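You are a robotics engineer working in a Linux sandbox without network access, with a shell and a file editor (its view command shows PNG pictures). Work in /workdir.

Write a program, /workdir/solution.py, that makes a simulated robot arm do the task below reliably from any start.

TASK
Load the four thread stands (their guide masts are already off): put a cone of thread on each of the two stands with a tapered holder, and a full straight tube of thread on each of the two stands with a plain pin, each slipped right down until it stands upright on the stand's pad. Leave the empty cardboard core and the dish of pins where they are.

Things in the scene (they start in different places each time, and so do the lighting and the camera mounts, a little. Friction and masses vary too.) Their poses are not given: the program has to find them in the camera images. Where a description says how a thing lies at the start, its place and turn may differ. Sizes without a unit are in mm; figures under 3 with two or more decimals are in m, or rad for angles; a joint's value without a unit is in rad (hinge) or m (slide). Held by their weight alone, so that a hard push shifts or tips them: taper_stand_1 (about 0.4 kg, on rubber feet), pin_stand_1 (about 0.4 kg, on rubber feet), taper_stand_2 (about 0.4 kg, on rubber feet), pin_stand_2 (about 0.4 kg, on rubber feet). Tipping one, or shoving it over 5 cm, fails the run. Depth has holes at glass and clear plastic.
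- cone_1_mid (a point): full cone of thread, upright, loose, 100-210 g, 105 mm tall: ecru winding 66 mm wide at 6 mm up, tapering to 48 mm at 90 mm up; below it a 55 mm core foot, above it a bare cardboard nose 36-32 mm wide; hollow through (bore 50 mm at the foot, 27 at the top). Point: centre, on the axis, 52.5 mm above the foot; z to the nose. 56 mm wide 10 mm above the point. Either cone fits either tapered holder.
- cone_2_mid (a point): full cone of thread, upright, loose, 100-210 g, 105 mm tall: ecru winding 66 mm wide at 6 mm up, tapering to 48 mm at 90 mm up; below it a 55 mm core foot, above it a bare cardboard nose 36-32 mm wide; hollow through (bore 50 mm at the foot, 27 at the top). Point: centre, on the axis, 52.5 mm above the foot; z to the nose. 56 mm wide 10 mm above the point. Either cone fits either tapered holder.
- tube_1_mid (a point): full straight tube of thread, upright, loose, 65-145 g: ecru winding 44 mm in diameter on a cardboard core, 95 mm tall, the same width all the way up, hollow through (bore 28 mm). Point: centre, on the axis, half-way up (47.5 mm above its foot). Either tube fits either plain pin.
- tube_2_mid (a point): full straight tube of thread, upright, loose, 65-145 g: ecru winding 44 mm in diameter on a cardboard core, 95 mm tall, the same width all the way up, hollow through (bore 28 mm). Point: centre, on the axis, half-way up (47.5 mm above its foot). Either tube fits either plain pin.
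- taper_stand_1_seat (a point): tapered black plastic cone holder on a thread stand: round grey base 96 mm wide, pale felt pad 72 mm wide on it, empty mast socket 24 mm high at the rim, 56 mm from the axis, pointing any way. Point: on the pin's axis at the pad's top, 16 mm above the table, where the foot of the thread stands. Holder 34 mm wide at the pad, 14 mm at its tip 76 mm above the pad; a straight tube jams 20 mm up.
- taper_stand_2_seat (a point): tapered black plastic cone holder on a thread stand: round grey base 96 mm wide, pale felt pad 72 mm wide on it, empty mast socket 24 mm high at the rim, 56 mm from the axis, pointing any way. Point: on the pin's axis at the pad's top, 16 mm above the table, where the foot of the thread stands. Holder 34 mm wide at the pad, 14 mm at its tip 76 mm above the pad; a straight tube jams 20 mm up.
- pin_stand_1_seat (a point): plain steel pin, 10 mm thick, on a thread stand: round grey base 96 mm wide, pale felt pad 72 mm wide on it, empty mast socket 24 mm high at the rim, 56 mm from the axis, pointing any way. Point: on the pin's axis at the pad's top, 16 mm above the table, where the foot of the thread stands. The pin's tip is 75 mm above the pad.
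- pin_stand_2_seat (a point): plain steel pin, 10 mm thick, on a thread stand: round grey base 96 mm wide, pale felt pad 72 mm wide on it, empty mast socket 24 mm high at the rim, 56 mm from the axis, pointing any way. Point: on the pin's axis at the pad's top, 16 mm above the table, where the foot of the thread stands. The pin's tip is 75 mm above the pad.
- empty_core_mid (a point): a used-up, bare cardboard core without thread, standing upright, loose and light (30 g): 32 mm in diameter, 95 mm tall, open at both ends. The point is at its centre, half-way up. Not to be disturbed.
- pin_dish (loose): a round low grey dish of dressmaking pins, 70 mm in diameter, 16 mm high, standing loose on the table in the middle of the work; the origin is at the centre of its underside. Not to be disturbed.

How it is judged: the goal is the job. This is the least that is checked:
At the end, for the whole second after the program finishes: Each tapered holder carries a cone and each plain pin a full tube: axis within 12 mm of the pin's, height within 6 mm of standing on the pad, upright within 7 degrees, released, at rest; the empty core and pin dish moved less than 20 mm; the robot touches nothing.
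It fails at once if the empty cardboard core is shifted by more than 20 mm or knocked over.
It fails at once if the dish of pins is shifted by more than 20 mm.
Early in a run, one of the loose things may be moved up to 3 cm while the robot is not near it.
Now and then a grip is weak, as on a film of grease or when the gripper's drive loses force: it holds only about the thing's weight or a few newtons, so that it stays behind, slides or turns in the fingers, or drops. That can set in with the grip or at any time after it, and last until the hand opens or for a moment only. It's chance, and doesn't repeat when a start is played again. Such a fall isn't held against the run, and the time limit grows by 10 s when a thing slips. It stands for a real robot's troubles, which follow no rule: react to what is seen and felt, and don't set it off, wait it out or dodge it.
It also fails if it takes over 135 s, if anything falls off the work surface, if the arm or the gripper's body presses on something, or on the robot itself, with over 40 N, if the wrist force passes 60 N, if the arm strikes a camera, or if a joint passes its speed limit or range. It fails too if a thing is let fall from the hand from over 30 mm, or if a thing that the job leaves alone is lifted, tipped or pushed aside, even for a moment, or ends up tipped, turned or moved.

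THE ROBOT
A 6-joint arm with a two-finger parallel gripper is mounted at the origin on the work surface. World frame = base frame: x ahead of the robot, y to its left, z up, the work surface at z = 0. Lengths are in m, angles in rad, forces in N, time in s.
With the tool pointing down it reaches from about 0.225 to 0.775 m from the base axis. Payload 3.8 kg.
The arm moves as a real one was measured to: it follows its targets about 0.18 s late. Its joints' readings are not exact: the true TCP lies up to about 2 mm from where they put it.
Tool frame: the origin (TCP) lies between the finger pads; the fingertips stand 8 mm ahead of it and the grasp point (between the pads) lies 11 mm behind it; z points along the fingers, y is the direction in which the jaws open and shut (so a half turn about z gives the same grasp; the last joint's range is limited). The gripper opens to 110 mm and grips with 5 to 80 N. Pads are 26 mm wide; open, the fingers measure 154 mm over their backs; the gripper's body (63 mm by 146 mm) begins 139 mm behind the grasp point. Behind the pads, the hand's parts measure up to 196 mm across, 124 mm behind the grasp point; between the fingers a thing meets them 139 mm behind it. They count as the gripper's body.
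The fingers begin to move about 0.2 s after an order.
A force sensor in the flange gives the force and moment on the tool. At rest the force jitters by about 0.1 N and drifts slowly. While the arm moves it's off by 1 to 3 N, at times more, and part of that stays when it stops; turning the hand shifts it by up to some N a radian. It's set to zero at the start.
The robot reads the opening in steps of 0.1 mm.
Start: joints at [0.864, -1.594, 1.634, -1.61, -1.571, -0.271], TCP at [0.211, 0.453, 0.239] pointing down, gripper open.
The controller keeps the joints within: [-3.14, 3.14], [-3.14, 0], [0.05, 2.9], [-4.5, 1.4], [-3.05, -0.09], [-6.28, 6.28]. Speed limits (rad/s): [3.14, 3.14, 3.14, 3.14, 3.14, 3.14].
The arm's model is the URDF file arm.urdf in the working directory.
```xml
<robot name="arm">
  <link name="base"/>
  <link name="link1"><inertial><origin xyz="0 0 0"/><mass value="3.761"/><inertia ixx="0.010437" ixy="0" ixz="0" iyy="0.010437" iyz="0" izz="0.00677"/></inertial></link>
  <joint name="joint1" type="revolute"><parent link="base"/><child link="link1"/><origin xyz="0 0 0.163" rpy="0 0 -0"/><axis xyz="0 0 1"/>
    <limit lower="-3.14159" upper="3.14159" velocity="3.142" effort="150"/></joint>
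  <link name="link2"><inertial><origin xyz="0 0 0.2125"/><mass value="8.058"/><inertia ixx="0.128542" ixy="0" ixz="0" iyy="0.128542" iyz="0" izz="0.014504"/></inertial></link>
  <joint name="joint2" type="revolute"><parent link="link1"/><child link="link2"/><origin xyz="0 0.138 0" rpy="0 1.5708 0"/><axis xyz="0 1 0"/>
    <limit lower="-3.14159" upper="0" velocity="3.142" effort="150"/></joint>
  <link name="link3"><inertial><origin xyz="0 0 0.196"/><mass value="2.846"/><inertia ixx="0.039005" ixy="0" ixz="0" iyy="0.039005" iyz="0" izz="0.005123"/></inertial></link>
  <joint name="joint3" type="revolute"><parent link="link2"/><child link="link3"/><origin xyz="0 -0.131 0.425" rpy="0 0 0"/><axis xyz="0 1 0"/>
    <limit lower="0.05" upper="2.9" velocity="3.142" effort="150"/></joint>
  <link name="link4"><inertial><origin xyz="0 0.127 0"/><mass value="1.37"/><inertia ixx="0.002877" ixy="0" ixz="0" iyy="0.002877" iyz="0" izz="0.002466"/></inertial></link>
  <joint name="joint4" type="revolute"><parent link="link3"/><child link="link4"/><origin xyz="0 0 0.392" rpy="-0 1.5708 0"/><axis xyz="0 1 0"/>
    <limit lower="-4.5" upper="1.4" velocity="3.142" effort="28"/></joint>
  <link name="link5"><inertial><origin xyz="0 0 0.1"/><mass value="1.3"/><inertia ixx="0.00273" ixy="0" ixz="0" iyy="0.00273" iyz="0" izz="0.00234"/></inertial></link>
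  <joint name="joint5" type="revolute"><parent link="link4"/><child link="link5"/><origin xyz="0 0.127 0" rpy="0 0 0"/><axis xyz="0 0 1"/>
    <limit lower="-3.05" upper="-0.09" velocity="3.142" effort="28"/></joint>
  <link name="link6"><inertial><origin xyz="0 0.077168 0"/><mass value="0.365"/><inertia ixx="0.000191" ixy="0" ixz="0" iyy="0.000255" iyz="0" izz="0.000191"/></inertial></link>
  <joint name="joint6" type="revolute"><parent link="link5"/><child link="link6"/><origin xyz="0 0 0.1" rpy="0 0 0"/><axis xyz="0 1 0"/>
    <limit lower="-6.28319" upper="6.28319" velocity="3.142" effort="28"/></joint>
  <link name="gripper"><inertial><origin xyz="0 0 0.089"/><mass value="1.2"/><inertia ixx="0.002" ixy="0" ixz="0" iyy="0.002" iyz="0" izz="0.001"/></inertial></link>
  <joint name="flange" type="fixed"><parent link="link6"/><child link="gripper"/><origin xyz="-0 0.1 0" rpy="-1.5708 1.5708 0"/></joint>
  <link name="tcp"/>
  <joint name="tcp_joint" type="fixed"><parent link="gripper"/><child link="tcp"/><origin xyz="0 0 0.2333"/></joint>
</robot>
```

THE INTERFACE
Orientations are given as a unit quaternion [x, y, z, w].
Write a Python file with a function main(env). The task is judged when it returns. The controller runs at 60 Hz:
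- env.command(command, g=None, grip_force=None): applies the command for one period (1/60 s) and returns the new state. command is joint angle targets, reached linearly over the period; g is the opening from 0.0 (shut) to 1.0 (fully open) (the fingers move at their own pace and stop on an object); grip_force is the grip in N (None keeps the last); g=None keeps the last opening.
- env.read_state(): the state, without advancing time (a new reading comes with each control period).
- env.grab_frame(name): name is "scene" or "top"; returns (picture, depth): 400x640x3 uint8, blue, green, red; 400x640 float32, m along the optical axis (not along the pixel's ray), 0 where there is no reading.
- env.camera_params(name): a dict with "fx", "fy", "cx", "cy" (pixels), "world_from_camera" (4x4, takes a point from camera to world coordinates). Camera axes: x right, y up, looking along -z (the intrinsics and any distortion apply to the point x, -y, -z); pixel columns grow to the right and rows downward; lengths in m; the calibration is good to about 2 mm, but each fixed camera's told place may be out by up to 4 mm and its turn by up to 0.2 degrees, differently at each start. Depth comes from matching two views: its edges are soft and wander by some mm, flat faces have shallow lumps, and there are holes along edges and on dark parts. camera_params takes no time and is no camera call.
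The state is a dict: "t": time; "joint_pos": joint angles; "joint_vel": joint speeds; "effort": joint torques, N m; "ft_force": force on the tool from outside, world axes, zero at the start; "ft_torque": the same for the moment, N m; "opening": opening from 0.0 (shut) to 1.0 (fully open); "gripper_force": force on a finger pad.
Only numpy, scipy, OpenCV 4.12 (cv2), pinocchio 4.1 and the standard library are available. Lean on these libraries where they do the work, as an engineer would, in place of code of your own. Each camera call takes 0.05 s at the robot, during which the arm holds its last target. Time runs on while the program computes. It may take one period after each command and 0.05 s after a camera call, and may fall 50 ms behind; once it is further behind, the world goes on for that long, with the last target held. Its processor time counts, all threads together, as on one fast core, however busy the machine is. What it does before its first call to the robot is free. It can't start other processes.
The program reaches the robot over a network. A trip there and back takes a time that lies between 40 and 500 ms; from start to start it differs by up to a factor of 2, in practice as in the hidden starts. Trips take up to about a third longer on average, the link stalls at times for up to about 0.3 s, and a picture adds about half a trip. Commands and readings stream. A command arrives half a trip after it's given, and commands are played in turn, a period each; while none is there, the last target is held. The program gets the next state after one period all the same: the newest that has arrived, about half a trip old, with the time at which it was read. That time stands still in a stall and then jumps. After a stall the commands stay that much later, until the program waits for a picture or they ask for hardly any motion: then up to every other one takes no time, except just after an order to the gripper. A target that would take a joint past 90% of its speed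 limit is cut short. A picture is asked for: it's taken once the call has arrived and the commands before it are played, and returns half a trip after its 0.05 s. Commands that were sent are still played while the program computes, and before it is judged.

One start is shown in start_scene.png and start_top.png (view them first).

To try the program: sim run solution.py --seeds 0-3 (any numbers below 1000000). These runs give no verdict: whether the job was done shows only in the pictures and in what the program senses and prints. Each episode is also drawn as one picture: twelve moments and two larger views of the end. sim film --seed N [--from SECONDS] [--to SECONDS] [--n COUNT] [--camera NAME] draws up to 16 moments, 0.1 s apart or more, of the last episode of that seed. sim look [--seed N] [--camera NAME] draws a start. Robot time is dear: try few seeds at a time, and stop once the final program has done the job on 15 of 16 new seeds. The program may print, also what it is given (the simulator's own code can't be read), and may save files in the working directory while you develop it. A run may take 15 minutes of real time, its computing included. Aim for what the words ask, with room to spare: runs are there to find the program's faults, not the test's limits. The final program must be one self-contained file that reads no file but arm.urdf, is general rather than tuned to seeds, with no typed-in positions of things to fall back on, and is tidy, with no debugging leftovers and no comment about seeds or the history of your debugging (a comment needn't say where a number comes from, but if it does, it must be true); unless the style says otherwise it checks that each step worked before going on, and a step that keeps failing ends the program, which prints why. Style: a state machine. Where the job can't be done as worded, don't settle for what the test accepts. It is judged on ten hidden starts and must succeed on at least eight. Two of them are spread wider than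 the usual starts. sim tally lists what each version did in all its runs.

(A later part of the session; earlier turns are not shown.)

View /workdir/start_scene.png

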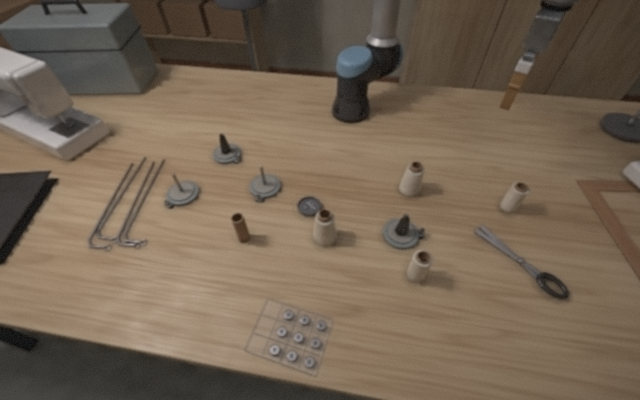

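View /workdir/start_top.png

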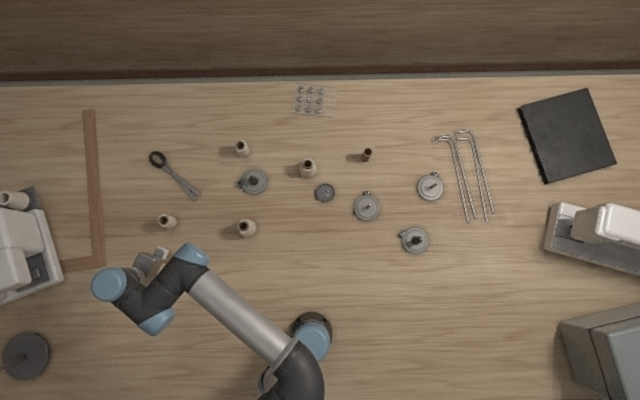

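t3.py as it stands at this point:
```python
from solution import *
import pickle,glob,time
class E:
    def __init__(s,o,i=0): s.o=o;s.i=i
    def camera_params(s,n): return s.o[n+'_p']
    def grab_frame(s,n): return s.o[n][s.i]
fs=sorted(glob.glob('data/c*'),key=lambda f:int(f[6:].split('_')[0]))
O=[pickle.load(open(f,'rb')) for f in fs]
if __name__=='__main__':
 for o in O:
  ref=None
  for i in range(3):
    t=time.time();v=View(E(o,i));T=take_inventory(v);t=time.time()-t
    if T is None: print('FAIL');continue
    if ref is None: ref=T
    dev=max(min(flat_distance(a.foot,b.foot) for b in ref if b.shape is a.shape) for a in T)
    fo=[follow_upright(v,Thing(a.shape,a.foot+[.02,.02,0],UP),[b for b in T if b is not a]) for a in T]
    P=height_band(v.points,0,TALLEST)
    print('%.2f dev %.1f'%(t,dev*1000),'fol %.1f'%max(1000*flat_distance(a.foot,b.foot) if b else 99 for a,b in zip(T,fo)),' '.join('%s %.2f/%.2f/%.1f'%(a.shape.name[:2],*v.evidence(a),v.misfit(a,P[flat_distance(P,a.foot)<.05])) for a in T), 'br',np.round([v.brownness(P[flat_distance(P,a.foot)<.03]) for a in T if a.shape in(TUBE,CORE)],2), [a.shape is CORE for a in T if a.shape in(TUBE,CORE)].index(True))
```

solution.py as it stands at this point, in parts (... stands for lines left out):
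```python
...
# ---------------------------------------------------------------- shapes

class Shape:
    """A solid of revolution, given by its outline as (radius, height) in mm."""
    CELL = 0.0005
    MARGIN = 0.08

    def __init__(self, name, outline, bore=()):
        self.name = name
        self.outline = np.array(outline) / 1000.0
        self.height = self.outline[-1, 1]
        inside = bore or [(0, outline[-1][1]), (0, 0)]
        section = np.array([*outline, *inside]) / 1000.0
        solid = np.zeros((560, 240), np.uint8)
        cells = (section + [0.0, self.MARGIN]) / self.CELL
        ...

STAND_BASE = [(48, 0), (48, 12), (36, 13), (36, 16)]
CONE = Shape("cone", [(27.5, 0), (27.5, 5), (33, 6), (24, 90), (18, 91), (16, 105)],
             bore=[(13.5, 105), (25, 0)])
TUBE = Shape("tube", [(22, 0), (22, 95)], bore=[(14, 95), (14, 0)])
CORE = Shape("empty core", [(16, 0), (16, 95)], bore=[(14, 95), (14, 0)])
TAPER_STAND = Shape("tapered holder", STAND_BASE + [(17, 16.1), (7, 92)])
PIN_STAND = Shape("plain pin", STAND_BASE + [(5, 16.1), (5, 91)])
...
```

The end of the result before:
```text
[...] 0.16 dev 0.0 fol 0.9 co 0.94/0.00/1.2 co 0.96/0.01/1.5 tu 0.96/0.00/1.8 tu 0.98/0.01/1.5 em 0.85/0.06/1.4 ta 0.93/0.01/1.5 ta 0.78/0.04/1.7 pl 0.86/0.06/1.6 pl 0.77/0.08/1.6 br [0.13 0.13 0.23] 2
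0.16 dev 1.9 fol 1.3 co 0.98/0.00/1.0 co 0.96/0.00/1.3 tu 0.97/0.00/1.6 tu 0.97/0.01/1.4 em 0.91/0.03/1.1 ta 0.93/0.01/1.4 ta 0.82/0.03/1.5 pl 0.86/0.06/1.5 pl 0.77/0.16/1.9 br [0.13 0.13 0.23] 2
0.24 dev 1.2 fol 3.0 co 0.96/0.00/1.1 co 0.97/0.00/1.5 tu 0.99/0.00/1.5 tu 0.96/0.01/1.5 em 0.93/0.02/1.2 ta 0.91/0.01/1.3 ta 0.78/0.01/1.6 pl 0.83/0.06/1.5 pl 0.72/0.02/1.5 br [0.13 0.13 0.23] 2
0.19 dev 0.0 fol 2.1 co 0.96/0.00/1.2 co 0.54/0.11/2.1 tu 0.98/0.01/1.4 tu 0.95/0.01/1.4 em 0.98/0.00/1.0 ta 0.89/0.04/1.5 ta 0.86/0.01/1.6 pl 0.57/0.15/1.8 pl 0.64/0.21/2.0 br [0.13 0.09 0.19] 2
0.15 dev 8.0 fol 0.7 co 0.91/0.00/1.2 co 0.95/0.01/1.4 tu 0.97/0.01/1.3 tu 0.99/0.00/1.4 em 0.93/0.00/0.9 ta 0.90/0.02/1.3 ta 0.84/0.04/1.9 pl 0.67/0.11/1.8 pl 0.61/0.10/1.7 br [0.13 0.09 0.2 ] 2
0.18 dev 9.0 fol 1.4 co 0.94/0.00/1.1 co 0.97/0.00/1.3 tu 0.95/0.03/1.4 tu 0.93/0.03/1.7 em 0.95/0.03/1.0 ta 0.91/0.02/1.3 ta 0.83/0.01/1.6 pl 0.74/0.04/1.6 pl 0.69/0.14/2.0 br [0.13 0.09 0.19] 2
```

```bash
cd /workdir; python3 - <<'E'
s=open('solution.py').read()
s=s.replace('''    """A solid of revolution, given by its outline as (radius, height) in mm."""
    CELL = 0.0005
    MARGIN = 0.08

    def __init__(self, name, outline, bore=()):
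''','''    """A solid of revolution, given in mm by its outline (radius, height) and its bore's radius at top and foot.

    The camera sees only the mouths of a bore, so it is modelled as a pit in each end.
    """
    CELL = 0.0005
    MARGIN = 0.08
    PIT = 14

    def __init__(self, name, outline, bore=(0, 0)):
''')
s=s.replace('''        inside = bore or [(0, outline[-1][1]), (0, 0)]
''','''        top, pit = outline[-1][1], self.PIT if any(bore) else 0
        inside = [(bore[0], top), (bore[0], top - pit), (0, top - pit), (0, pit), (bore[1], pit), (bore[1], 0)]
''')
s=s.replace(''',
             bore=[(13.5, 105), (25, 0)])''',', bore=(13.5, 25))').replace("bore=[(14, 95), (14, 0)]","bore=(14, 14)")
open('solution.py','w').write(s)
E
OMP_NUM_THREADS=1 python3 t3.py | cut -c1-170
cat > dev.py <<'E'
import sys,pickle,time,numpy as np
sys.path.insert(0,'/workdir')
import solution as S
class W:
    def __init__(s,env): s.e=env;s.log=[];s.fr=[];s.st=''
    def command(s,q,**k):
        r=s.e.command(q,**k); s.log.append((s.st,np.array(q),k,r)); return r
    def read_state(s): return s.e.read_state()
    def camera_params(s,n): return s.e.camera_params(n)
    def grab_frame(s,n):
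        f=s.e.grab_frame(n); s.fr.append((s.st,len(s.log),f)); return f
def main(env,hook=None):
    w=W(env);j=S.Job(w);st=S.State.SURVEY
    try:
        while st is not S.State.DONE:
            w.st=st.name
            n=hook(j,st) if hook else None
            st=n or getattr(j,st.name.lower())()
    except S.JobError as e: j.report('stopped: %s'%e)
    finally:
        p=env.camera_params('scene');name='/workdir/logs/%d.pkl'%(p['world_from_camera'][0,3]*1e5)
        pickle.dump(dict(log=w.log,fr=w.fr,p=p),open(name,'wb'));print(name)
E
mkdir -p logs; sim run dev.py --seeds 0-1
```

```text
0.29 dev 0.0 fol 1.1 co 0.96/0.00/1.4 tu 0.90/0.03/1.7 co 0.95/0.02/1.4 tu 0.96/0.00/1.7 em 0.91/0.04/1.6 ta 0.89/0.02/1.6 ta 0.93/0.01/1.3 pl 0.77/0.03/1.4 pl 0.68/0.09/
0.26 dev 1.6 fol 0.9 co 0.96/0.00/1.4 tu 0.95/0.00/1.6 co 0.94/0.02/1.5 tu 0.95/0.00/1.9 em 0.92/0.02/1.5 ta 0.91/0.04/1.5 ta 0.93/0.03/1.5 pl 0.75/0.04/1.6 pl 0.76/0.06/
0.26 dev 1.6 fol 0.8 co 0.97/0.00/1.4 tu 0.99/0.01/1.4 co 0.94/0.01/1.4 tu 0.96/0.00/1.6 em 0.90/0.03/1.6 ta 0.93/0.03/1.6 ta 0.91/0.01/1.4 pl 0.77/0.12/1.7 pl 0.75/0.04/
0.25 dev 0.0 fol 0.9 co 0.93/0.00/1.3 co 0.96/0.01/1.3 tu 0.98/0.00/1.4 tu 0.93/0.03/1.8 em 0.99/0.00/1.3 ta 0.96/0.03/1.5 ta 0.89/0.03/1.7 pl 0.68/0.14/1.9 pl 0.67/0.24/
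0.27 dev 1.5 fol 1.4 co 0.93/0.00/1.3 co 0.96/0.00/1.3 tu 0.97/0.01/1.5 tu 0.95/0.01/1.5 em 0.95/0.02/1.4 ta 0.93/0.01/1.5 ta 0.87/0.07/1.8 pl 0.67/0.16/2.1 pl 0.69/0.07/
0.26 dev 2.4 fol 1.9 co 0.92/0.01/1.4 co 0.97/0.00/1.2 tu 0.98/0.00/1.5 tu 0.92/0.01/1.7 em 1.00/0.00/1.2 ta 0.94/0.01/1.6 ta 0.86/0.03/1.7 pl 0.78/0.10/1.7 pl 0.64/0.15/
0.29 dev 0.0 fol 1.0 co 0.94/0.00/1.3 co 0.93/0.01/1.4 tu 1.00/0.00/1.6 tu 0.97/0.01/1.5 em 0.92/0.03/1.5 ta 0.91/0.01/1.3 ta 0.73/0.03/1.4 pl 0.66/0.19/2.2 pl 0.62/0.08/
0.27 dev 2.1 fol 1.0 co 0.96/0.00/1.2 co 0.91/0.01/1.4 tu 0.99/0.00/1.5 tu 0.97/0.01/1.5 em 0.89/0.01/1.5 ta 0.87/0.02/1.4 ta 0.89/0.06/1.7 pl 0.71/0.12/1.8 pl 0.65/0.03/
0.27 dev 1.6 fol 2.2 co 0.95/0.00/1.2 co 0.92/0.01/1.5 tu 0.98/0.00/1.5 tu 0.97/0.00/1.6 em 0.92/0.03/1.4 ta 0.85/0.01/1.4 ta 0.91/0.03/1.5 pl 0.68/0.18/2.0 pl 0.77/0.07/
0.22 dev 0.0 fol 0.8 co 0.98/0.00/1.5 co 0.94/0.00/1.4 tu 0.97/0.00/1.5 tu 0.96/0.01/1.5 em 0.95/0.01/1.6 ta 0.98/0.01/1.3 ta 0.83/0.05/1.6 pl 0.68/0.23/2.1 pl 0.74/0.12/
0.23 dev 2.3 fol 0.7 co 0.95/0.00/1.5 co 0.94/0.00/1.6 tu 0.97/0.01/1.6 tu 0.98/0.00/1.4 em 0.93/0.01/2.0 ta 0.97/0.01/1.3 ta 0.84/0.03/1.5 pl 0.77/0.13/1.8 pl 0.67/0.07/
0.24 dev 2.1 fol 0.7 co 0.96/0.00/1.4 co 0.96/0.00/1.6 tu 0.94/0.01/1.6 tu 0.99/0.01/1.5 em 0.92/0.03/2.1 ta 0.95/0.01/1.3 ta 0.85/0.07/1.7 pl 0.76/0.11/1.7 pl 0.72/0.15/
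0.22 dev 0.0 fol 0.8 co 0.94/0.01/1.4 co 0.94/0.01/1.6 tu 1.00/0.00/1.5 tu 0.99/0.00/1.6 em 0.85/0.07/1.7 ta 0.86/0.04/1.6 ta 0.89/0.04/1.5 pl 0.68/0.17/1.9 pl 0.71/0.13/
0.23 dev 1.4 fol 0.7 co 0.92/0.03/1.6 tu 0.98/0.00/1.6 co 0.94/0.01/1.3 tu 0.98/0.00/1.5 em 0.89/0.03/1.6 ta 0.86/0.04/1.5 ta 0.87/0.06/1.8 pl 0.76/0.14/1.8 pl 0.73/0.15/
0.30 dev 1.5 fol 0.9 co 0.92/0.02/1.5 co 0.97/0.00/1.5 tu 0.99/0.00/1.4 tu 0.98/0.00/1.4 em 0.89/0.05/1.7 ta 0.93/0.03/1.4 ta 0.88/0.04/1.7 pl 0.78/0.17/1.8 pl 0.78/0.03/
0.28 dev 0.0 fol 1.5 co 0.96/0.00/1.3 co 0.96/0.00/1.2 tu 0.94/0.01/1.6 tu 0.96/0.01/1.5 em 0.99/0.00/1.4 ta 0.92/0.04/1.5 ta 0.91/0.00/1.3 pl 0.65/0.14/1.9 pl 0.60/0.10/
0.29 dev 1.9 fol 1.6 co 0.93/0.00/1.2 co 0.97/0.00/1.4 tu 0.96/0.01/1.7 tu 0.96/0.01/1.5 em 0.99/0.00/1.3 ta 0.94/0.03/1.4 ta 0.98/0.01/1.4 pl 0.71/0.12/1.8 pl 0.57/0.07/
0.27 dev 2.0 fol 2.2 co 0.96/0.00/1.5 co 0.96/0.00/1.3 tu 0.95/0.01/1.6 tu 0.94/0.01/1.4 em 0.97/0.01/1.5 ta 0.96/0.03/1.5 ta 0.96/0.01/1.4 pl 0.57/0.21/2.1 pl 0.54/0.24/
0.26 dev 0.0 fol 1.3 co 0.94/0.03/1.5 co 0.97/0.01/1.5 tu 0.97/0.02/1.6 tu 0.95/0.00/1.7 em 0.96/0.01/1.3 ta 0.96/0.01/1.3 ta 0.86/0.01/1.4 pl 0.64/0.24/2.0 pl 0.59/0.06/
0.24 dev 1.9 fol 1.7 co 0.95/0.01/1.3 co 0.94/0.03/1.5 tu 0.96/0.02/1.7 tu 0.93/0.03/1.7 em 0.96/0.02/1.6 ta 0.96/0.01/1.4 ta 0.86/0.00/1.5 pl 0.73/0.11/1.9 pl 0.58/0.06/
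0.25 dev 2.5 fol 1.0 co 0.97/0.00/1.4 co 0.94/0.00/1.3 tu 0.94/0.01/1.7 tu 0.91/0.04/1.7 em 0.94/0.01/1.5 ta 0.98/0.01/1.3 ta 0.89/0.01/1.5 pl 0.62/0.06/1.6 pl 0.51/0.03/
0.26 dev 0.0 fol 0.4 co 0.97/0.00/1.2 co 0.97/0.00/1.3 tu 0.89/0.00/1.5 em 0.96/0.01/1.4 tu 0.96/0.01/1.5 ta 0.94/0.02/1.5 ta 0.86/0.07/1.6 pl 0.73/0.05/1.6 pl 0.75/0.01/
0.26 dev 1.2 fol 0.9 co 0.98/0.00/1.4 co 0.99/0.00/1.3 tu 0.91/0.00/1.5 tu 0.94/0.02/1.6 em 0.95/0.01/1.3 ta 0.92/0.01/1.3 ta 0.78/0.07/1.8 pl 0.78/0.08/1.5 pl 0.75/0.11/
0.29 dev 1.7 fol 1.4 co 0.98/0.00/1.2 co 0.97/0.00/1.2 tu 0.89/0.00/1.7 em 0.93/0.01/1.5 tu 0.89/0.03/1.9 ta 0.92/0.01/1.4 ta 0.82/0.04/1.5 pl 0.70/0.12/1.6 pl 0.67/0.14/
0.26 dev 0.0 fol 0.9 co 0.98/0.00/1.3 co 0.96/0.01/1.3 tu 0.98/0.01/1.5 tu 0.99/0.00/1.5 em 0.93/0.02/1.3 ta 0.97/0.02/1.4 ta 0.85/0.07/1.7 pl 0.83/0.11/1.6 pl 0.68/0.06/
0.21 dev 1.7 fol 1.2 co 0.94/0.00/1.4 co 0.95/0.01/1.4 tu 0.96/0.02/1.6 tu 0.97/0.00/1.5 em 0.92/0.00/1.5 ta 0.96/0.01/1.3 ta 0.89/0.01/1.4 pl 0.64/0.18/2.0 pl 0.78/0.06/
0.20 dev 1.6 fol 0.6 co 0.94/0.01/1.3 co 0.94/0.01/1.3 tu 0.98/0.01/1.6 tu 0.94/0.01/1.6 em 0.90/0.06/1.6 ta 0.94/0.02/1.4 ta 0.86/0.06/1.6 pl 0.70/0.09/1.5 pl 0.69/0.12/
0.27 dev 0.0 fol 1.2 co 0.96/0.00/1.2 co 0.92/0.01/1.2 tu 0.97/0.00/1.6 tu 0.97/0.01/1.6 em 0.94/0.02/1.4 ta 0.93/0.03/1.5 ta 0.87/0.07/1.5 pl 0.70/0.10/1.7 pl 0.70/0.10/
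0.27 dev 2.3 fol 1.9 co 0.96/0.01/1.3 co 0.92/0.01/1.3 tu 0.97/0.01/1.6 tu 0.95/0.02/1.8 em 0.92/0.03/1.6 ta 0.95/0.03/1.5 ta 0.93/0.02/1.4 pl 0.61/0.17/2.1 pl 0.72/0.12/
0.26 dev 2.5 fol 1.4 co 0.94/0.01/1.3 co 0.94/0.01/1.2 tu 0.98/0.00/1.6 tu 0.97/0.01/1.7 em 0.92/0.02/1.5 ta 0.93/0.01/1.4 ta 0.93/0.04/1.7 pl 0.69/0.12/1.8 pl 0.73/0.10/
0.30 dev 0.0 fol 1.6 co 0.95/0.01/1.3 co 0.96/0.00/1.1 tu 0.97/0.00/1.5 tu 0.93/0.04/1.5 em 0.96/0.00/1.2 ta 0.92/0.02/1.5 ta 0.92/0.01/1.4 pl 0.72/0.15/1.8 pl 0.58/0.20/
0.30 dev 1.6 fol 1.7 co 0.96/0.01/1.3 co 0.97/0.00/1.5 tu 0.95/0.00/1.7 tu 0.96/0.01/1.4 em 0.94/0.01/1.3 ta 0.96/0.02/1.3 ta 0.90/0.02/1.5 pl 0.76/0.14/1.8 pl 0.58/0.23/
0.28 dev 1.3 fol 1.2 co 0.98/0.00/1.4 co 0.97/0.00/1.4 tu 0.95/0.03/1.6 tu 0.94/0.03/1.7 em 0.97/0.01/1.2 ta 0.87/0.03/1.5 ta 0.91/0.01/1.3 pl 0.68/0.19/1.8 pl 0.62/0.26/
0.22 dev 0.0 fol 0.6 co 0.87/0.00/1.4 co 0.97/0.00/1.4 tu 0.98/0.01/1.8 tu 0.99/0.00/1.6 em 0.97/0.01/1.8 ta 0.92/0.00/1.1 ta 0.91/0.03/1.4 pl 0.61/0.13/2.0 pl 0.63/0.06/
0.23 dev 2.2 fol 0.9 co 0.84/0.00/1.8 co 0.99/0.00/1.6 tu 0.98/0.01/1.7 tu 0.97/0.01/1.5 em 0.99/0.00/1.7 ta 0.98/0.00/1.2 ta 0.90/0.03/1.4 pl 0.64/0.05/1.8 pl 0.54/0.14/
0.26 dev 2.5 fol 1.8 co 0.84/0.00/1.6 co 0.97/0.00/1.5 tu 0.98/0.01/1.6 tu 0.97/0.01/1.5 em 0.96/0.01/1.9 ta 0.97/0.01/1.2 ta 0.93/0.03/1.4 pl 0.67/0.16/2.1 pl 0.57/0.15/
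0.30 dev 0.0 fol 0.9 co 0.93/0.00/1.4 co 0.96/0.01/1.5 tu 0.95/0.00/1.9 tu 0.98/0.01/1.5 em 0.87/0.06/1.7 ta 0.93/0.01/1.5 ta 0.78/0.04/1.7 pl 0.86/0.06/1.6 pl 0.77/0.08/
0.27 dev 1.9 fol 1.3 co 0.98/0.00/1.2 co 0.96/0.00/1.3 tu 0.96/0.00/1.7 tu 0.97/0.01/1.4 em 0.91/0.04/1.5 ta 0.93/0.01/1.4 ta 0.82/0.03/1.5 pl 0.86/0.06/1.5 pl 0.77/0.16/
0.24 dev 1.3 fol 1.0 co 0.97/0.00/1.2 co 0.96/0.00/1.5 tu 0.98/0.00/1.6 tu 0.96/0.01/1.5 em 0.93/0.02/1.6 ta 0.91/0.01/1.3 ta 0.78/0.01/1.6 pl 0.83/0.06/1.5 pl 0.72/0.02/
0.24 dev 0.0 fol 2.1 co 0.95/0.00/1.2 co 0.96/0.00/1.4 tu 0.97/0.01/1.6 tu 0.95/0.01/1.4 em 0.97/0.02/1.2 ta 0.89/0.04/1.5 ta 0.86/0.01/1.6 pl 0.57/0.15/1.8 pl 0.64/0.21/
0.23 dev 1.7 fol 0.7 co 0.91/0.00/1.3 co 0.94/0.01/1.4 tu 0.97/0.01/1.5 tu 0.99/0.00/1.4 em 0.99/0.00/1.1 ta 0.90/0.02/1.3 ta 0.84/0.04/1.9 pl 0.67/0.11/1.8 pl 0.61/0.10/
0.22 dev 1.4 fol 1.4 co 0.95/0.00/1.2 co 0.96/0.00/1.3 tu 0.95/0.03/1.5 tu 0.94/0.03/1.7 em 0.97/0.00/1.2 ta 0.91/0.02/1.3 ta 0.83/0.01/1.6 pl 0.74/0.04/1.6 pl 0.69/0.14/
seed 0: ran (74.73 s, 0.24 s of it while the program computed)
  peaks (forces smoothed over 0.04 s; joint_speed as a share of its limit): {'wrist_N': 20.13, 'joint_speed': 0.49}
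  printed:
       0.0 s  tube at [ 0.527 -0.289  0.048] goes to the plain pin at [ 0.618 -0.238]
       6.8 s  held foot [-1.   0.4 75.8] axis [ 0.029 -0.021 -0.999] w 0.0430 ev [0.98 0.  ] 3.44
       6.8 s  the package slipped as it was lifted
       8.9 s  the package isn't on a stand
       8.9 s  tube at [ 0.524 -0.288  0.048] goes to the plain pin at [ 0.544 -0.279]
      13.2 s  held foot [ 0.5  0.9 46. ] axis [ 0.021 -0.011 -1.   ] w 0.0422 ev [0.87 0.09] 3.21
      14.6 s  held foot [ 0.4  0.8 43.9] axis [ 0.006  0.015 -1.   ] w 0.0422 ev [0.91 0.02] 1.34
      15.8 s  held foot [-1.9  1.7 57.4] axis [ 0.015 -0.02  -1.   ] w 0.0422 ev [0.74 0.17] 1.56
      20.8 s  foot at 0.0110 force [ 3.2 -1.2 -0.8] width 0.0422
      22.4 s  seated: 1 mm off the axis, tilted 2 degrees, z 0.0093
      22.4 s  tube at [0.337 0.327 0.048] goes to the plain pin at [0.522 0.186]
      29.6 s  held foot [-0.5 -1.6 51.1] axis [-0.002  0.038 -0.999] w 0.0424 ev [0.8  0.16] 2.23
      31.1 s  held foot [-0.   0.3 42.6] axis [-0.008  0.035 -0.999] w 0.0424 ev [0.82 0.02] 1.38
      33.2 s  held foot [-2.6  0.1 52.4] axis [ 0.021  0.021 -1.   ] w 0.0424 ev [0.78 0.12] 1.46
      38.1 s  foot at 0.0110 force [ 7.1 -7.1 -0.9] width 0.0424
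      39.7 s  seated: 1 mm off the axis, tilted 2 degrees, z 0.0104
      39.7 s  cone at [0.686 0.112 0.052] goes to the tapered holder at [0.464 0.398]
      44.8 s  held foot [-0.5 -0.8 59.3] axis [-0.     0.04  -0.999] w 0.0539 ev [0.9  0.03] 1.54
      46.3 s  held foot [-0.5 -1.2 58.6] axis [-0.001  0.048 -0.999] w 0.0539 ev [0.86 0.02] 1.20
      49.7 s  held foot [ 0.1 -0.7 57.9] axis [-0.017  0.036 -0.999] w 0.0539 ev [0.84 0.06] 1.28
      54.9 s  foot at 0.0141 force [ 7.3 -6.9  2.7] width 0.0539
      56.5 s  seated: 2 mm off the axis, tilted 1 degrees, z 0.0148
      56.5 s  cone at [ 0.455 -0.009  0.052] goes to the tapered holder at [ 0.489 -0.414]
      62.1 s  held foot [ 0.4  2.3 58.2] axis [-0.002 -0.043 -0.999] w 0.0537 ev [0.96 0.03] 1.94
      63.5 s  held foot [ 0.1 -1.5 55.9] axis [-0.     0.016 -1.   ] w 0.0537 ev [0.86 0.07] 1.20
      66.5 s  held foot [ 1.  -3.4 56. ] axis [-0.019  0.037 -0.999] w 0.0537 ev [0.93 0.04] 1.43
      71.6 s  foot at 0.0166 force [ 6.  -3.   4.4] width 0.0537
      73.2 s  seated: 3 mm off the axis, tilted 0 degrees, z 0.0149
      73.2 s  all four stands are loaded
    /workdir/logs/105621.pkl
seed 1: ran (75.98 s, 0.25 s of it while the program computed)
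  peaks (forces smoothed over 0.04 s; joint_speed as a share of its limit): {'wrist_N': 27.91, 'joint_speed': 0.53}
  printed:
       0.0 s  tube at [ 0.412 -0.324  0.048] goes to the plain pin at [ 0.489 -0.46 ]
       7.0 s  held foot [-2.  -0.9 76.2] axis [ 0.021 -0.019 -1.   ] w 0.0435 ev [0.91 0.  ] 1.75
       7.0 s  the package slipped as it was lifted
       9.2 s  the package isn't on a stand
       9.2 s  tube at [ 0.413 -0.326  0.048] goes to the plain pin at [ 0.49 -0.46]
      13.4 s  held foot [-3.2 -0.2 45.9] axis [ 0.073 -0.046 -0.996] w 0.0422 ev [0.87 0.1 ] 1.85
      14.8 s  held foot [ 0.1 -3.  38.5] axis [ 0.029  0.018 -0.999] w 0.0422 ev [0.88 0.05] 1.56
      16.4 s  held foot [ 1.4  2.4 42.7] axis [ 0.003 -0.099 -0.995] w 0.0422 ev [0.81 0.06] 1.63
      21.5 s  foot at 0.0208 force [-2.7  0.1  3.1] width 0.0423
      23.1 s  seated: 4 mm off the axis, tilted 2 degrees, z 0.0207
      23.1 s  cone at [ 0.647 -0.01   0.052] goes to the tapered holder at [0.514 0.283]
      28.8 s  held foot [ 0.7 -0.7 58.5] axis [-0.019 -0.024 -1.   ] w 0.0537 ev [0.95 0.01] 1.61
      30.2 s  held foot [-0.2 -2.3 57.8] axis [ 0.003 -0.003 -1.   ] w 0.0537 ev [0.89 0.02] 1.20
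      33.2 s  held foot [ 0.2  0.6 56.6] axis [-0.008 -0.026 -1.   ] w 0.0537 ev [0.89 0.02] 1.03
      38.5 s  foot at 0.0154 force [-6.6 -1.1  2.7] width 0.0537
      40.1 s  seated: 0 mm off the axis, tilted 0 degrees, z 0.0153
      40.1 s  tube at [0.582 0.095 0.048] goes to the plain pin at [0.339 0.316]
      45.3 s  held foot [-0.2 -1.9 53.3] axis [ 0.006 -0.002 -1.   ] w 0.0426 ev [0.83 0.13] 1.75
      46.7 s  held foot [ 0.6 -3.4 51.1] axis [-0.004  0.003 -1.   ] w 0.0426 ev [0.82 0.08] 1.13
      50.0 s  held foot [ 0.8 -1.9 41. ] axis [ 0.035 -0.005 -0.999] w 0.0426 ev [0.84 0.08] 1.61
      55.2 s  foot at 0.0211 force [-7.9  0.1  4.4] width 0.0426
      56.8 s  seated: 3 mm off the axis, tilted 1 degrees, z 0.0213
      56.8 s  cone at [ 0.448 -0.257  0.052] goes to the tapered holder at [0.376 0.185]
      62.7 s  held foot [ 1.3 -5.8 57.6] axis [-0.013  0.061 -0.998] w 0.0536 ev [0.9  0.02] 1.65
      64.1 s  held foot [-2.4 -6.3 56.8] axis [ 0.017  0.029 -0.999] w 0.0536 ev [0.88 0.04] 1.49
      67.3 s  held foot [-0.5 -2.8 58.6] axis [ 0.003  0.013 -1.   ] w 0.0536 ev [0.85 0.01] 1.14
      72.7 s  foot at 0.0135 force [-7.  -0.4  3.4] width 0.0536
      74.4 s  seated: 4 mm off the axis, tilted 2 degrees, z 0.0142
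      74.4 s  all four stands are loaded
    /workdir/logs/105855.pkl
seed 0 drawn, picture: /workdir/pics/film_16_0.png
seed 1 drawn, picture: /workdir/pics/film_16_1.png
2 run
```

View /workdir/pics/film_16_0.png

```bash
cd /workdir; cat > lg.py <<'E'
import pickle,sys,numpy as np,solution as S
class D:
    def read_state(s): return {'joint_pos':np.zeros(6)}
A=S.Arm(D())
if __name__=='__main__':
  L=pickle.load(open('logs/%s.pkl'%sys.argv[1],'rb'));t0,t1,n=float(sys.argv[2]),float(sys.argv[3]),int(sys.argv[4])
  np.set_printoptions(precision=1,suppress=True,linewidth=200)
  for i,(st,q,k,r) in enumerate(L['log']):
    if t0<=r['t']<=t1 and (i%n==0 or k): print('%.2f %-8s'%(r['t'],st),A.pose_at(q).translation*1000,A.pose_at(r['joint_pos']).translation*1000,'F',r['ft_force'],'w %.1f gf %.1f'%(r['opening']*110,r['gripper_force']),k or '')
E
python3 lg.py 105621 3 21.5 10
```

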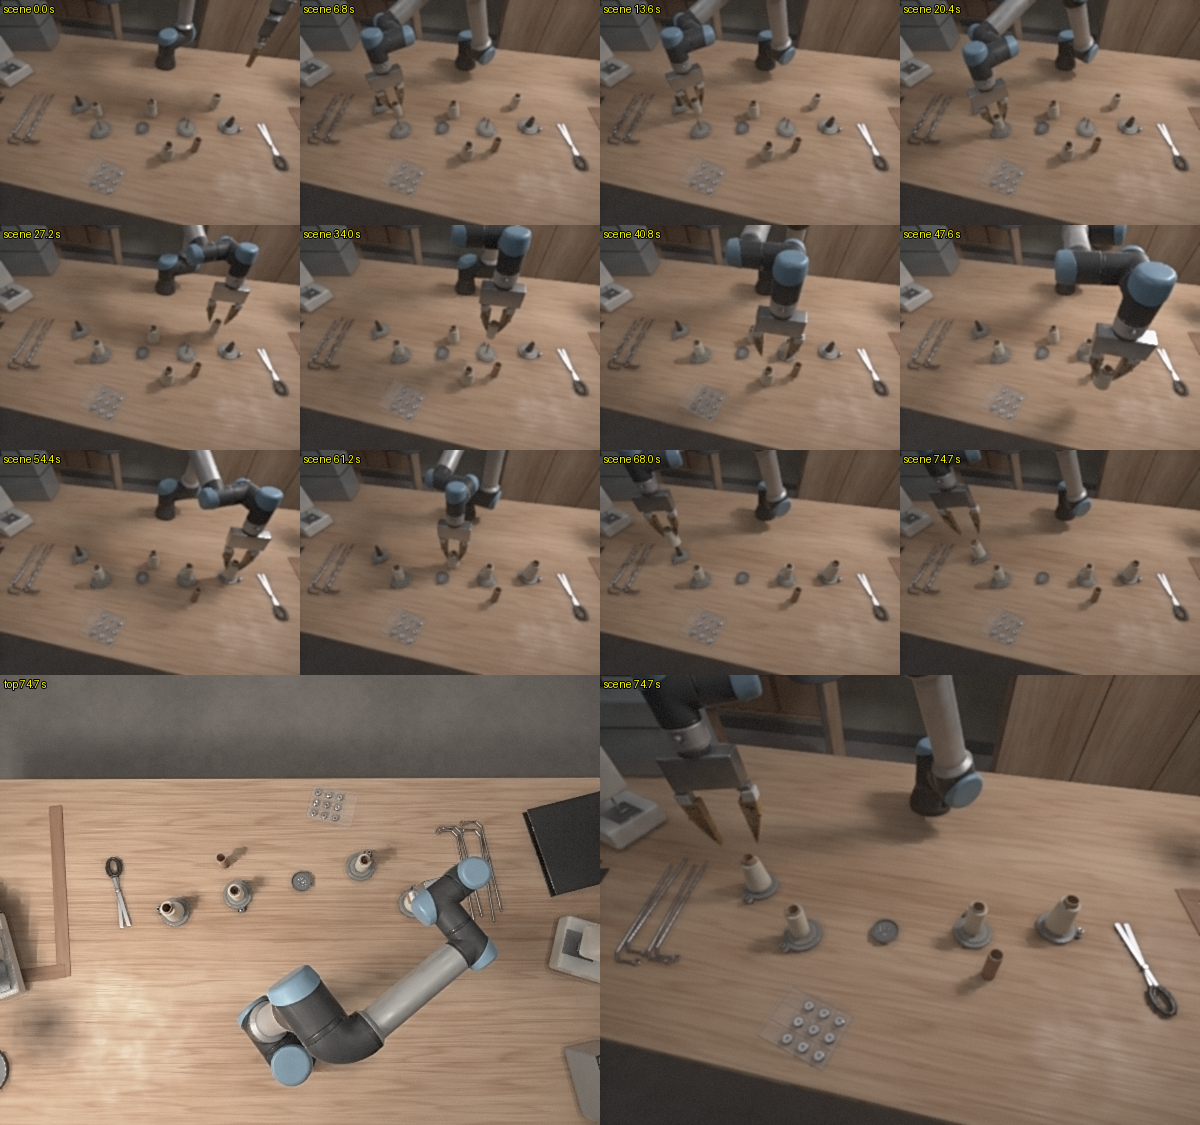

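```text
3.25 GRASP    [ 526.8 -288.7  180. ] [ 526.7 -288.6  180. ] F [ 3.4 -0.9 -0.2] w 72.0 gf 0.0 
3.42 GRASP    [ 526.6 -288.1  180. ] [ 526.8 -288.7  180. ] F [ 3.4 -0.7 -0.4] w 72.0 gf 0.0 
3.45 GRASP    [ 526.6 -288.1  180. ] [ 526.8 -288.6  180. ] F [ 3.2 -0.8 -0.4] w 72.0 gf 0.0 {'g': np.float64(0.6545454545454545), 'grip_force': 20.0}
3.58 GRASP    [ 526.6 -288.1  179.6] [ 526.7 -288.3  180. ] F [ 3.  -0.9 -0.2] w 72.0 gf 0.0 
3.76 GRASP    [ 526.6 -288.1  175. ] [ 526.6 -288.2  179.8] F [ 3.  -0.8 -0.3] w 72.0 gf 0.0 
3.92 GRASP    [ 526.6 -288.1  163.2] [ 526.6 -288.2  177.1] F [ 3.  -0.7 -0.3] w 72.0 gf 0.0 
4.08 GRASP    [ 526.6 -288.1  144.2] [ 526.7 -288.2  168.5] F [ 3.2 -1.7  0.6] w 72.0 gf 0.0 
4.25 GRASP    [ 526.6 -288.1  120.5] [ 526.7 -288.3  152.8] F [ 3.4 -1.7  1.1] w 72.0 gf 0.0 
4.42 GRASP    [ 526.6 -288.1   95.6] [ 526.7 -288.3  130.3] F [ 2.4 -0.9  0.3] w 72.0 gf 0.0 
4.58 GRASP    [ 526.6 -288.1   73.5] [ 526.7 -288.3  108.4] F [ 3.  -0.7 -0.6] w 72.0 gf 0.0 
4.76 GRASP    [ 526.6 -288.1   57.2] [ 526.7 -288.2   82.9] F [ 2.9 -1.7 -0.2] w 72.0 gf 0.0 
4.92 GRASP    [ 526.6 -288.1   48.4] [ 526.6 -288.1   64.3] F [ 3.3 -0.8  0. ] w 72.0 gf 0.0 
5.09 GRASP    [ 526.6 -288.1   46. ] [ 526.5 -288.1   52.4] F [ 2.7 -0.9 -0.8] w 72.0 gf 0.0 
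5.25 GRASP    [ 526.6 -288.1   46. ] [ 526.5 -288.1   47.5] F [ 2.7 -2.   0.1] w 72.0 gf 0.0 
5.37 GRASP    [ 526.6 -288.1   46. ] [ 526.5 -288.1   46.4] F [ 3.3 -0.9  0.2] w 72.0 gf 0.0 {'g': 0.0, 'grip_force': 20.0}
5.42 GRASP    [ 526.6 -288.1   46. ] [ 526.5 -288.1   46.2] F [ 3.  -1.1  0.1] w 72.0 gf 0.0 
5.59 GRASP    [ 526.6 -288.1   46. ] [ 526.6 -288.1   46. ] F [ 2.6 -1.  -0. ] w 72.0 gf 0.0 
5.76 GRASP    [ 526.6 -288.1   46. ] [ 526.6 -288.1   46. ] F [ 3.6 -1.7  0.4] w 43.1 gf 20.0 
5.92 GRASP    [ 526.6 -288.1   46. ] [ 526.6 -288.2   46. ] F [ 3.3 -1.1  0.6] w 43.1 gf 20.0 
6.08 LIFT     [ 526.5 -288.1   49.6] [ 526.6 -288.1   46. ] F [ 3.1 -0.8  0.2] w 43.1 gf 8.4 
6.25 LIFT     [ 526.5 -288.1   64.8] [ 526.4 -288.    47.6] F [ 2.6 -1.2 -1.5] w 43.1 gf 8.4 
6.41 LIFT     [ 526.5 -288.1   71. ] [ 526.5 -288.    57.5] F [ 2.8 -1.  -1.5] w 43.1 gf 8.4 
6.58 LIFT     [ 526.5 -288.1   71. ] [ 526.6 -288.2   68.1] F [ 2.7 -1.  -0.8] w 43.1 gf 8.4 
6.75 LIFT     [ 526.5 -288.1   71. ] [ 526.6 -288.1   70.5] F [ 3.3 -0.6 -1. ] w 43.0 gf 8.4 
7.06 SET_BACK [ 526.5 -288.1   76.4] [ 526.5 -288.1   70.9] F [ 2.9 -0.7 -1.6] w 43.0 gf 8.4 
7.23 SET_BACK [ 526.5 -288.1   76.6] [ 526.5 -288.    73.8] F [ 3.2 -0.2 -1.4] w 43.0 gf 8.4 
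7.40 RELEASE  [ 526.5 -288.1   76.6] [ 526.5 -288.1   76. ] F [ 3.1 -1.3 -1.1] w 42.8 gf 8.4 {'g': np.float64(0.6545454545454545), 'grip_force': 20.0}
7.58 RELEASE  [ 526.5 -288.1   76.6] [ 526.5 -288.1   76.4] F [ 3.4 -1.1 -1.6] w 42.8 gf 8.4 
7.73 RELEASE  [ 526.5 -288.1   76.6] [ 526.5 -288.1   76.5] F [ 3.5 -0.9 -0.6] w 59.4 gf 0.0 
7.89 RELEASE  [ 526.5 -288.1   78. ] [ 526.5 -288.1   76.6] F [ 3.6 -1.1 -0.8] w 71.6 gf 0.0 
8.07 RELEASE  [ 526.5 -288.1  102. ] [ 526.5 -288.    77.3] F [ 3.2 -0.7 -1.3] w 72.0 gf 0.0 
8.23 RELEASE  [ 526.5 -288.1  146.3] [ 526.4 -288.    91. ] F [ 2.8 -1.1 -1.1] w 72.0 gf 0.0 
8.40 RELEASE  [ 526.5 -288.1  176.3] [ 526.9 -288.4  126.6] F [ 3.  -1.5  0.5] w 72.0 gf 0.0 
8.57 INSPECT  [ 526.5 -288.1  180. ] [ 527.1 -288.6  162.3] F [ 3.8 -1.5  0.1] w 72.0 gf 0.0 
8.73 INSPECT  [ 526.5 -288.1  180. ] [ 526.8 -288.3  176.9] F [ 3.9 -0.9  0.4] w 72.0 gf 0.0 
8.90 INSPECT  [ 526.5 -288.1  180. ] [ 526.6 -288.2  179.5] F [ 2.8 -1.  -0.7] w 72.0 gf 0.0 
9.07 APPROACH [ 526.5 -288.1  180. ] [ 526.6 -288.1  179.9] F [ 2.9 -1.3 -0.4] w 72.0 gf 0.0 {'g': np.float64(0.6545454545454545), 'grip_force': 20.0}
9.22 APPROACH [ 524.2 -288.3  180. ] [ 526.5 -288.1  180. ] F [ 2.8 -1.5 -0.6] w 72.0 gf 0.0 
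9.39 APPROACH [ 523.9 -288.4  180. ] [ 525.3 -288.2  180. ] F [ 2.7 -0.8 -0.4] w 72.0 gf 0.0 
9.73 GRASP    [ 524.  -288.4  180. ] [ 524.  -288.4  180. ] F [ 3.1 -1.2 -0.6] w 72.0 gf 0.0 
9.88 GRASP    [ 525.2 -288.1  180. ] [ 524.  -288.3  180. ] F [ 3.2 -1.6 -0.7] w 72.0 gf 0.0 
9.92 GRASP    [ 525.2 -288.1  180. ] [ 524.1 -288.3  180. ] F [ 3.  -1.3 -0.3] w 72.0 gf 0.0 {'g': np.float64(0.6545454545454545), 'grip_force': 20.0}
10.06 GRASP    [ 525.2 -288.1  179.4] [ 524.8 -288.2  180. ] F [ 3.4 -0.8 -0.2] w 72.0 gf 0.0 
10.23 GRASP    [ 525.2 -288.1  174.1] [ 525.1 -288.2  179.6] F [ 2.8 -1.1  0. ] w 72.0 gf 0.0 
10.40 GRASP    [ 525.2 -288.1  161.6] [ 525.2 -288.2  176.2] F [ 2.8 -0.6  0.6] w 72.0 gf 0.0 
10.55 GRASP    [ 525.2 -288.1  142. ] [ 525.3 -288.2  167.9] F [ 3.4 -1.   1.2] w 72.0 gf 0.0 
10.72 GRASP    [ 525.2 -288.1  118. ] [ 525.3 -288.3  150.9] F [ 3.4 -1.6  0.9] w 72.0 gf 0.0 
10.89 GRASP    [ 525.2 -288.1   93.2] [ 525.4 -288.3  129.1] F [ 3.7 -1.7  0.6] w 72.0 gf 0.0 
11.06 GRASP    [ 525.2 -288.1   71.5] [ 525.4 -288.3  104.8] F [ 3.6 -1.   0.5] w 72.0 gf 0.0 
11.22 GRASP    [ 525.2 -288.1   56. ] [ 525.3 -288.2   81.8] F [ 3.1 -0.7  0.1] w 72.0 gf 0.0 
11.40 GRASP    [ 525.2 -288.1   47.9] [ 525.2 -288.2   62.8] F [ 3.1 -1.5 -0.4] w 72.0 gf 0.0 
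11.57 GRASP    [ 525.2 -288.1   46. ] [ 525.1 -288.1   51.6] F [ 2.9 -0.7 -0.3] w 72.0 gf 0.0 
11.72 GRASP    [ 525.2 -288.1   46. ] [ 525.1 -288.1   47.2] F [ 3.3 -1.3  0.4] w 72.0 gf 0.0 
11.83 GRASP    [ 525.2 -288.1   46. ] [ 525.1 -288.1   46.4] F [ 3.1 -1.1 -0.1] w 72.0 gf 0.0 {'g': 0.0, 'grip_force': 20.0}
11.89 GRASP    [ 525.2 -288.1   46. ] [ 525.2 -288.1   46.2] F [ 3.9 -1.4 -0.2] w 72.0 gf 0.0 
12.06 GRASP    [ 525.2 -288.1   46. ] [ 525.2 -288.1   46. ] F [ 3.7 -1.   0. ] w 72.0 gf 0.0 
12.23 GRASP    [ 525.2 -288.1   46. ] [ 525.2 -288.1   46. ] F [ 3.4 -0.6  0.7] w 42.2 gf 20.0 
12.39 GRASP    [ 525.2 -288.1   46. ] [ 525.2 -288.1   46. ] F [ 3.5 -0.8  0.7] w 42.2 gf 20.0 
12.56 LIFT     [ 525.2 -288.1   50.8] [ 525.2 -288.1   46. ] F [ 3.2 -0.9  0.6] w 42.2 gf 20.0 
12.72 LIFT     [ 525.2 -288.1   66.2] [ 525.  -288.    48.2] F [ 3.  -0.9 -1.7] w 42.2 gf 20.0 
12.89 LIFT     [ 525.2 -288.1   71. ] [ 525.1 -288.1   59.5] F [ 2.6 -1.4 -1.5] w 42.2 gf 20.0 
13.05 LIFT     [ 525.2 -288.1   71. ] [ 525.2 -288.2   68.3] F [ 3.2 -1.3 -1. ] w 42.2 gf 20.0 
13.38 LIFT     [ 525.2 -288.1   71.1] [ 525.1 -288.1   70.8] F [ 3.  -1.2 -1.7] w 42.2 gf 20.0 
13.54 LIFT     [ 525.2 -288.1   80.6] [ 525.1 -288.1   71. ] F [ 2.5 -1.1 -1.7] w 42.2 gf 20.0 
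13.72 LIFT     [ 525.2 -288.1  112.3] [ 524.9 -287.9   76.5] F [ 2.7 -0.5 -3.2] w 42.2 gf 20.0 
13.88 LIFT     [ 525.2 -288.1  153.7] [ 525.1 -288.1   99.5] F [ 2.  -1.8 -3.1] w 42.2 gf 20.0 
14.05 LIFT     [ 525.2 -288.1  183.3] [ 525.5 -288.5  136.6] F [ 2.4 -0.1 -1.3] w 42.2 gf 20.0 
14.22 LIFT     [ 525.2 -288.1  191. ] [ 525.6 -288.5  170.5] F [ 3.4 -1.3 -0.6] w 42.2 gf 20.0 
14.38 LIFT     [ 525.2 -288.1  191. ] [ 525.4 -288.3  186.8] F [ 3.1 -1.8 -0.8] w 42.2 gf 20.0 
14.55 LIFT     [ 525.2 -288.1  191. ] [ 525.2 -288.2  190.2] F [ 2.8 -1.1 -1.4] w 42.2 gf 20.0 
14.87 CARRY    [ 529.8 -285.8  190.9] [ 525.1 -288.1  190.9] F [ 2.8 -0.9 -1.9] w 42.2 gf 20.0 
15.03 CARRY    [ 558.7 -270.9  190.3] [ 528.3 -286.5  190.9] F [ 1.6 -2.2 -1.2] w 42.2 gf 20.0 
15.19 CARRY    [ 598.7 -250.3  189.4] [ 546.2 -277.6  190.6] F [ 2.6 -1.1 -0.4] w 42.2 gf 20.0 
15.37 CARRY    [ 619.8 -239.4  188.9] [ 582.8 -259.2  190. ] F [ 3.6 -1.8 -1.6] w 42.2 gf 20.0 
15.52 ALIGN    [ 621.1 -238.8  188.9] [ 608.6 -245.5  189.1] F [ 3.1 -1.  -1.2] w 42.2 gf 20.0 
15.69 ALIGN    [ 621.1 -238.8  188.9] [ 619.  -239.8  188.7] F [ 3.5 -1.  -1.6] w 42.2 gf 20.0 
16.01 ALIGN    [ 621.  -238.7  188.9] [ 621.  -238.8  188.8] F [ 2.5 -0.7 -1.2] w 42.2 gf 20.0 
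16.19 ALIGN    [ 618.7 -237.5  189. ] [ 620.8 -238.7  188.7] F [ 3.5 -1.2 -1.5] w 42.2 gf 20.0 
16.35 ALIGN    [ 618.7 -237.5  189. ] [ 619.4 -237.9  188.7] F [ 2.4 -1.2 -1.1] w 42.2 gf 20.0 
16.52 ALIGN    [ 618.7 -237.5  189. ] [ 618.8 -237.5  188.9] F [ 3.  -0.8 -1.3] w 42.2 gf 20.0 
16.69 INSERT   [ 618.7 -237.5  187.6] [ 618.7 -237.5  188.8] F [ 3.  -0.7 -1.7] w 42.2 gf 20.0 
16.86 INSERT   [ 618.7 -237.5  171.2] [ 618.7 -237.5  188. ] F [ 3.5 -1.2 -0.4] w 42.2 gf 20.0 
17.01 INSERT   [ 618.7 -237.5  159.6] [ 618.8 -237.6  179.1] F [ 3.3 -2.  -0.1] w 42.2 gf 20.0 
17.19 INSERT   [ 618.7 -237.5  159.1] [ 618.5 -237.4  163.9] F [ 3.3 -1.2 -1.9] w 42.2 gf 20.0 
17.36 INSERT   [ 618.7 -237.5  156. ] [ 618.6 -237.4  159.8] F [ 2.7 -1.6 -1.3] w 42.2 gf 20.0 
17.52 INSERT   [ 618.7 -237.5  150.2] [ 618.6 -237.5  157.4] F [ 2.9 -1.1 -1.6] w 42.2 gf 20.0 
17.69 INSERT   [ 618.7 -237.5  143.6] [ 618.7 -237.5  152.4] F [ 2.4 -0.6 -1.2] w 42.2 gf 20.0 
17.86 INSERT   [ 618.7 -237.5  139. ] [ 618.6 -237.5  146.2] F [ 3.3 -0.3 -1.6] w 42.2 gf 20.0 
18.02 INSERT   [ 618.7 -237.5  137.5] [ 618.6 -237.4  140.8] F [ 3.3 -1.1 -0.9] w 42.2 gf 20.0 
18.18 INSERT   [ 618.7 -237.5  137.5] [ 618.6 -237.4  138.2] F [ 3.1 -1.3 -1.6] w 42.2 gf 20.0 
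18.36 INSERT   [ 618.7 -237.5  136.8] [ 618.6 -237.5  137.4] F [ 3.  -1.2 -1. ] w 42.2 gf 20.0 
18.52 INSERT   [ 618.7 -237.5  130.6] [ 618.6 -237.4  137.1] F [ 3.1 -1.4 -0.9] w 42.2 gf 20.0 
18.69 INSERT   [ 618.7 -237.5  117.2] [ 618.7 -237.5  135.8] F [ 2.7 -1.  -0.8] w 42.2 gf 20.0 
18.85 INSERT   [ 618.7 -237.5  100.8] [ 618.7 -237.5  129.5] F [ 3.  -0.9 -0.8] w 42.2 gf 20.0 
19.02 INSERT   [ 618.7 -237.5   87.3] [ 618.7 -237.5  116.7] F [ 3.1 -1.9 -1.3] w 42.2 gf 20.0 
19.19 INSERT   [ 618.7 -237.5   81.1] [ 618.7 -237.5  100.4] F [ 2.  -0.7 -0.9] w 42.2 gf 20.0 
19.36 INSERT   [ 618.7 -237.5   80.5] [ 618.6 -237.4   88. ] F [ 2.2 -1.8 -3. ] w 42.2 gf 20.0 
19.52 INSERT   [ 618.7 -237.5   80.5] [ 618.5 -237.4   82.1] F [ 3.3 -0.9 -0.8] w 42.2 gf 20.0 
19.69 INSERT   [ 618.7 -237.5   80.5] [ 618.6 -237.4   80.6] F [ 3.4 -0.8 -0.7] w 42.2 gf 20.0 
19.86 INSERT   [ 618.7 -237.5   79.8] [ 618.6 -237.4   80.4] F [ 3.3 -0.7 -0.3] w 42.2 gf 20.0 
20.02 INSERT   [ 618.7 -237.5   77.8] [ 618.6 -237.5   80. ] F [ 3.2 -0.6 -0.8] w 42.2 gf 20.0 
20.18 INSERT   [ 618.7 -237.5   74.6] [ 618.6 -237.5   78.6] F [ 3.2 -0.9 -0.7] w 42.2 gf 20.0 
20.35 INSERT   [ 618.7 -237.5   71.4] [ 618.6 -237.5   75.9] F [ 2.9 -1.2 -1. ] w 42.2 gf 20.0 
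20.52 INSERT   [ 618.7 -237.5   69.3] [ 618.6 -237.4   72.8] F [ 2.9 -1.2 -1. ] w 42.2 gf 20.0 
20.68 INSERT   [ 618.7 -237.5   68.5] [ 618.6 -237.4   70.2] F [ 3.6 -1.3 -1.3] w 42.2 gf 20.0 
20.86 RELEASE  [ 618.7 -237.5   68.5] [ 618.6 -237.4   68.7] F [ 3.2 -1.3 -0.7] w 42.2 gf 20.0 {'g': np.float64(0.6545454545454545), 'grip_force': 20.0}
21.02 RELEASE  [ 618.7 -237.5   68.5] [ 618.6 -237.4   68.4] F [ 2.8 -0.7 -0.9] w 42.2 gf 20.0 
21.19 RELEASE  [ 618.7 -237.5   68.5] [ 618.7 -237.5   68.4] F [ 3.2 -1.   0.4] w 61.0 gf 0.0 
21.35 RELEASE  [ 618.7 -237.5   69.8] [ 618.7 -237.5   68.5] F [ 2.8 -1.1  0.2] w 71.6 gf 0.0
```

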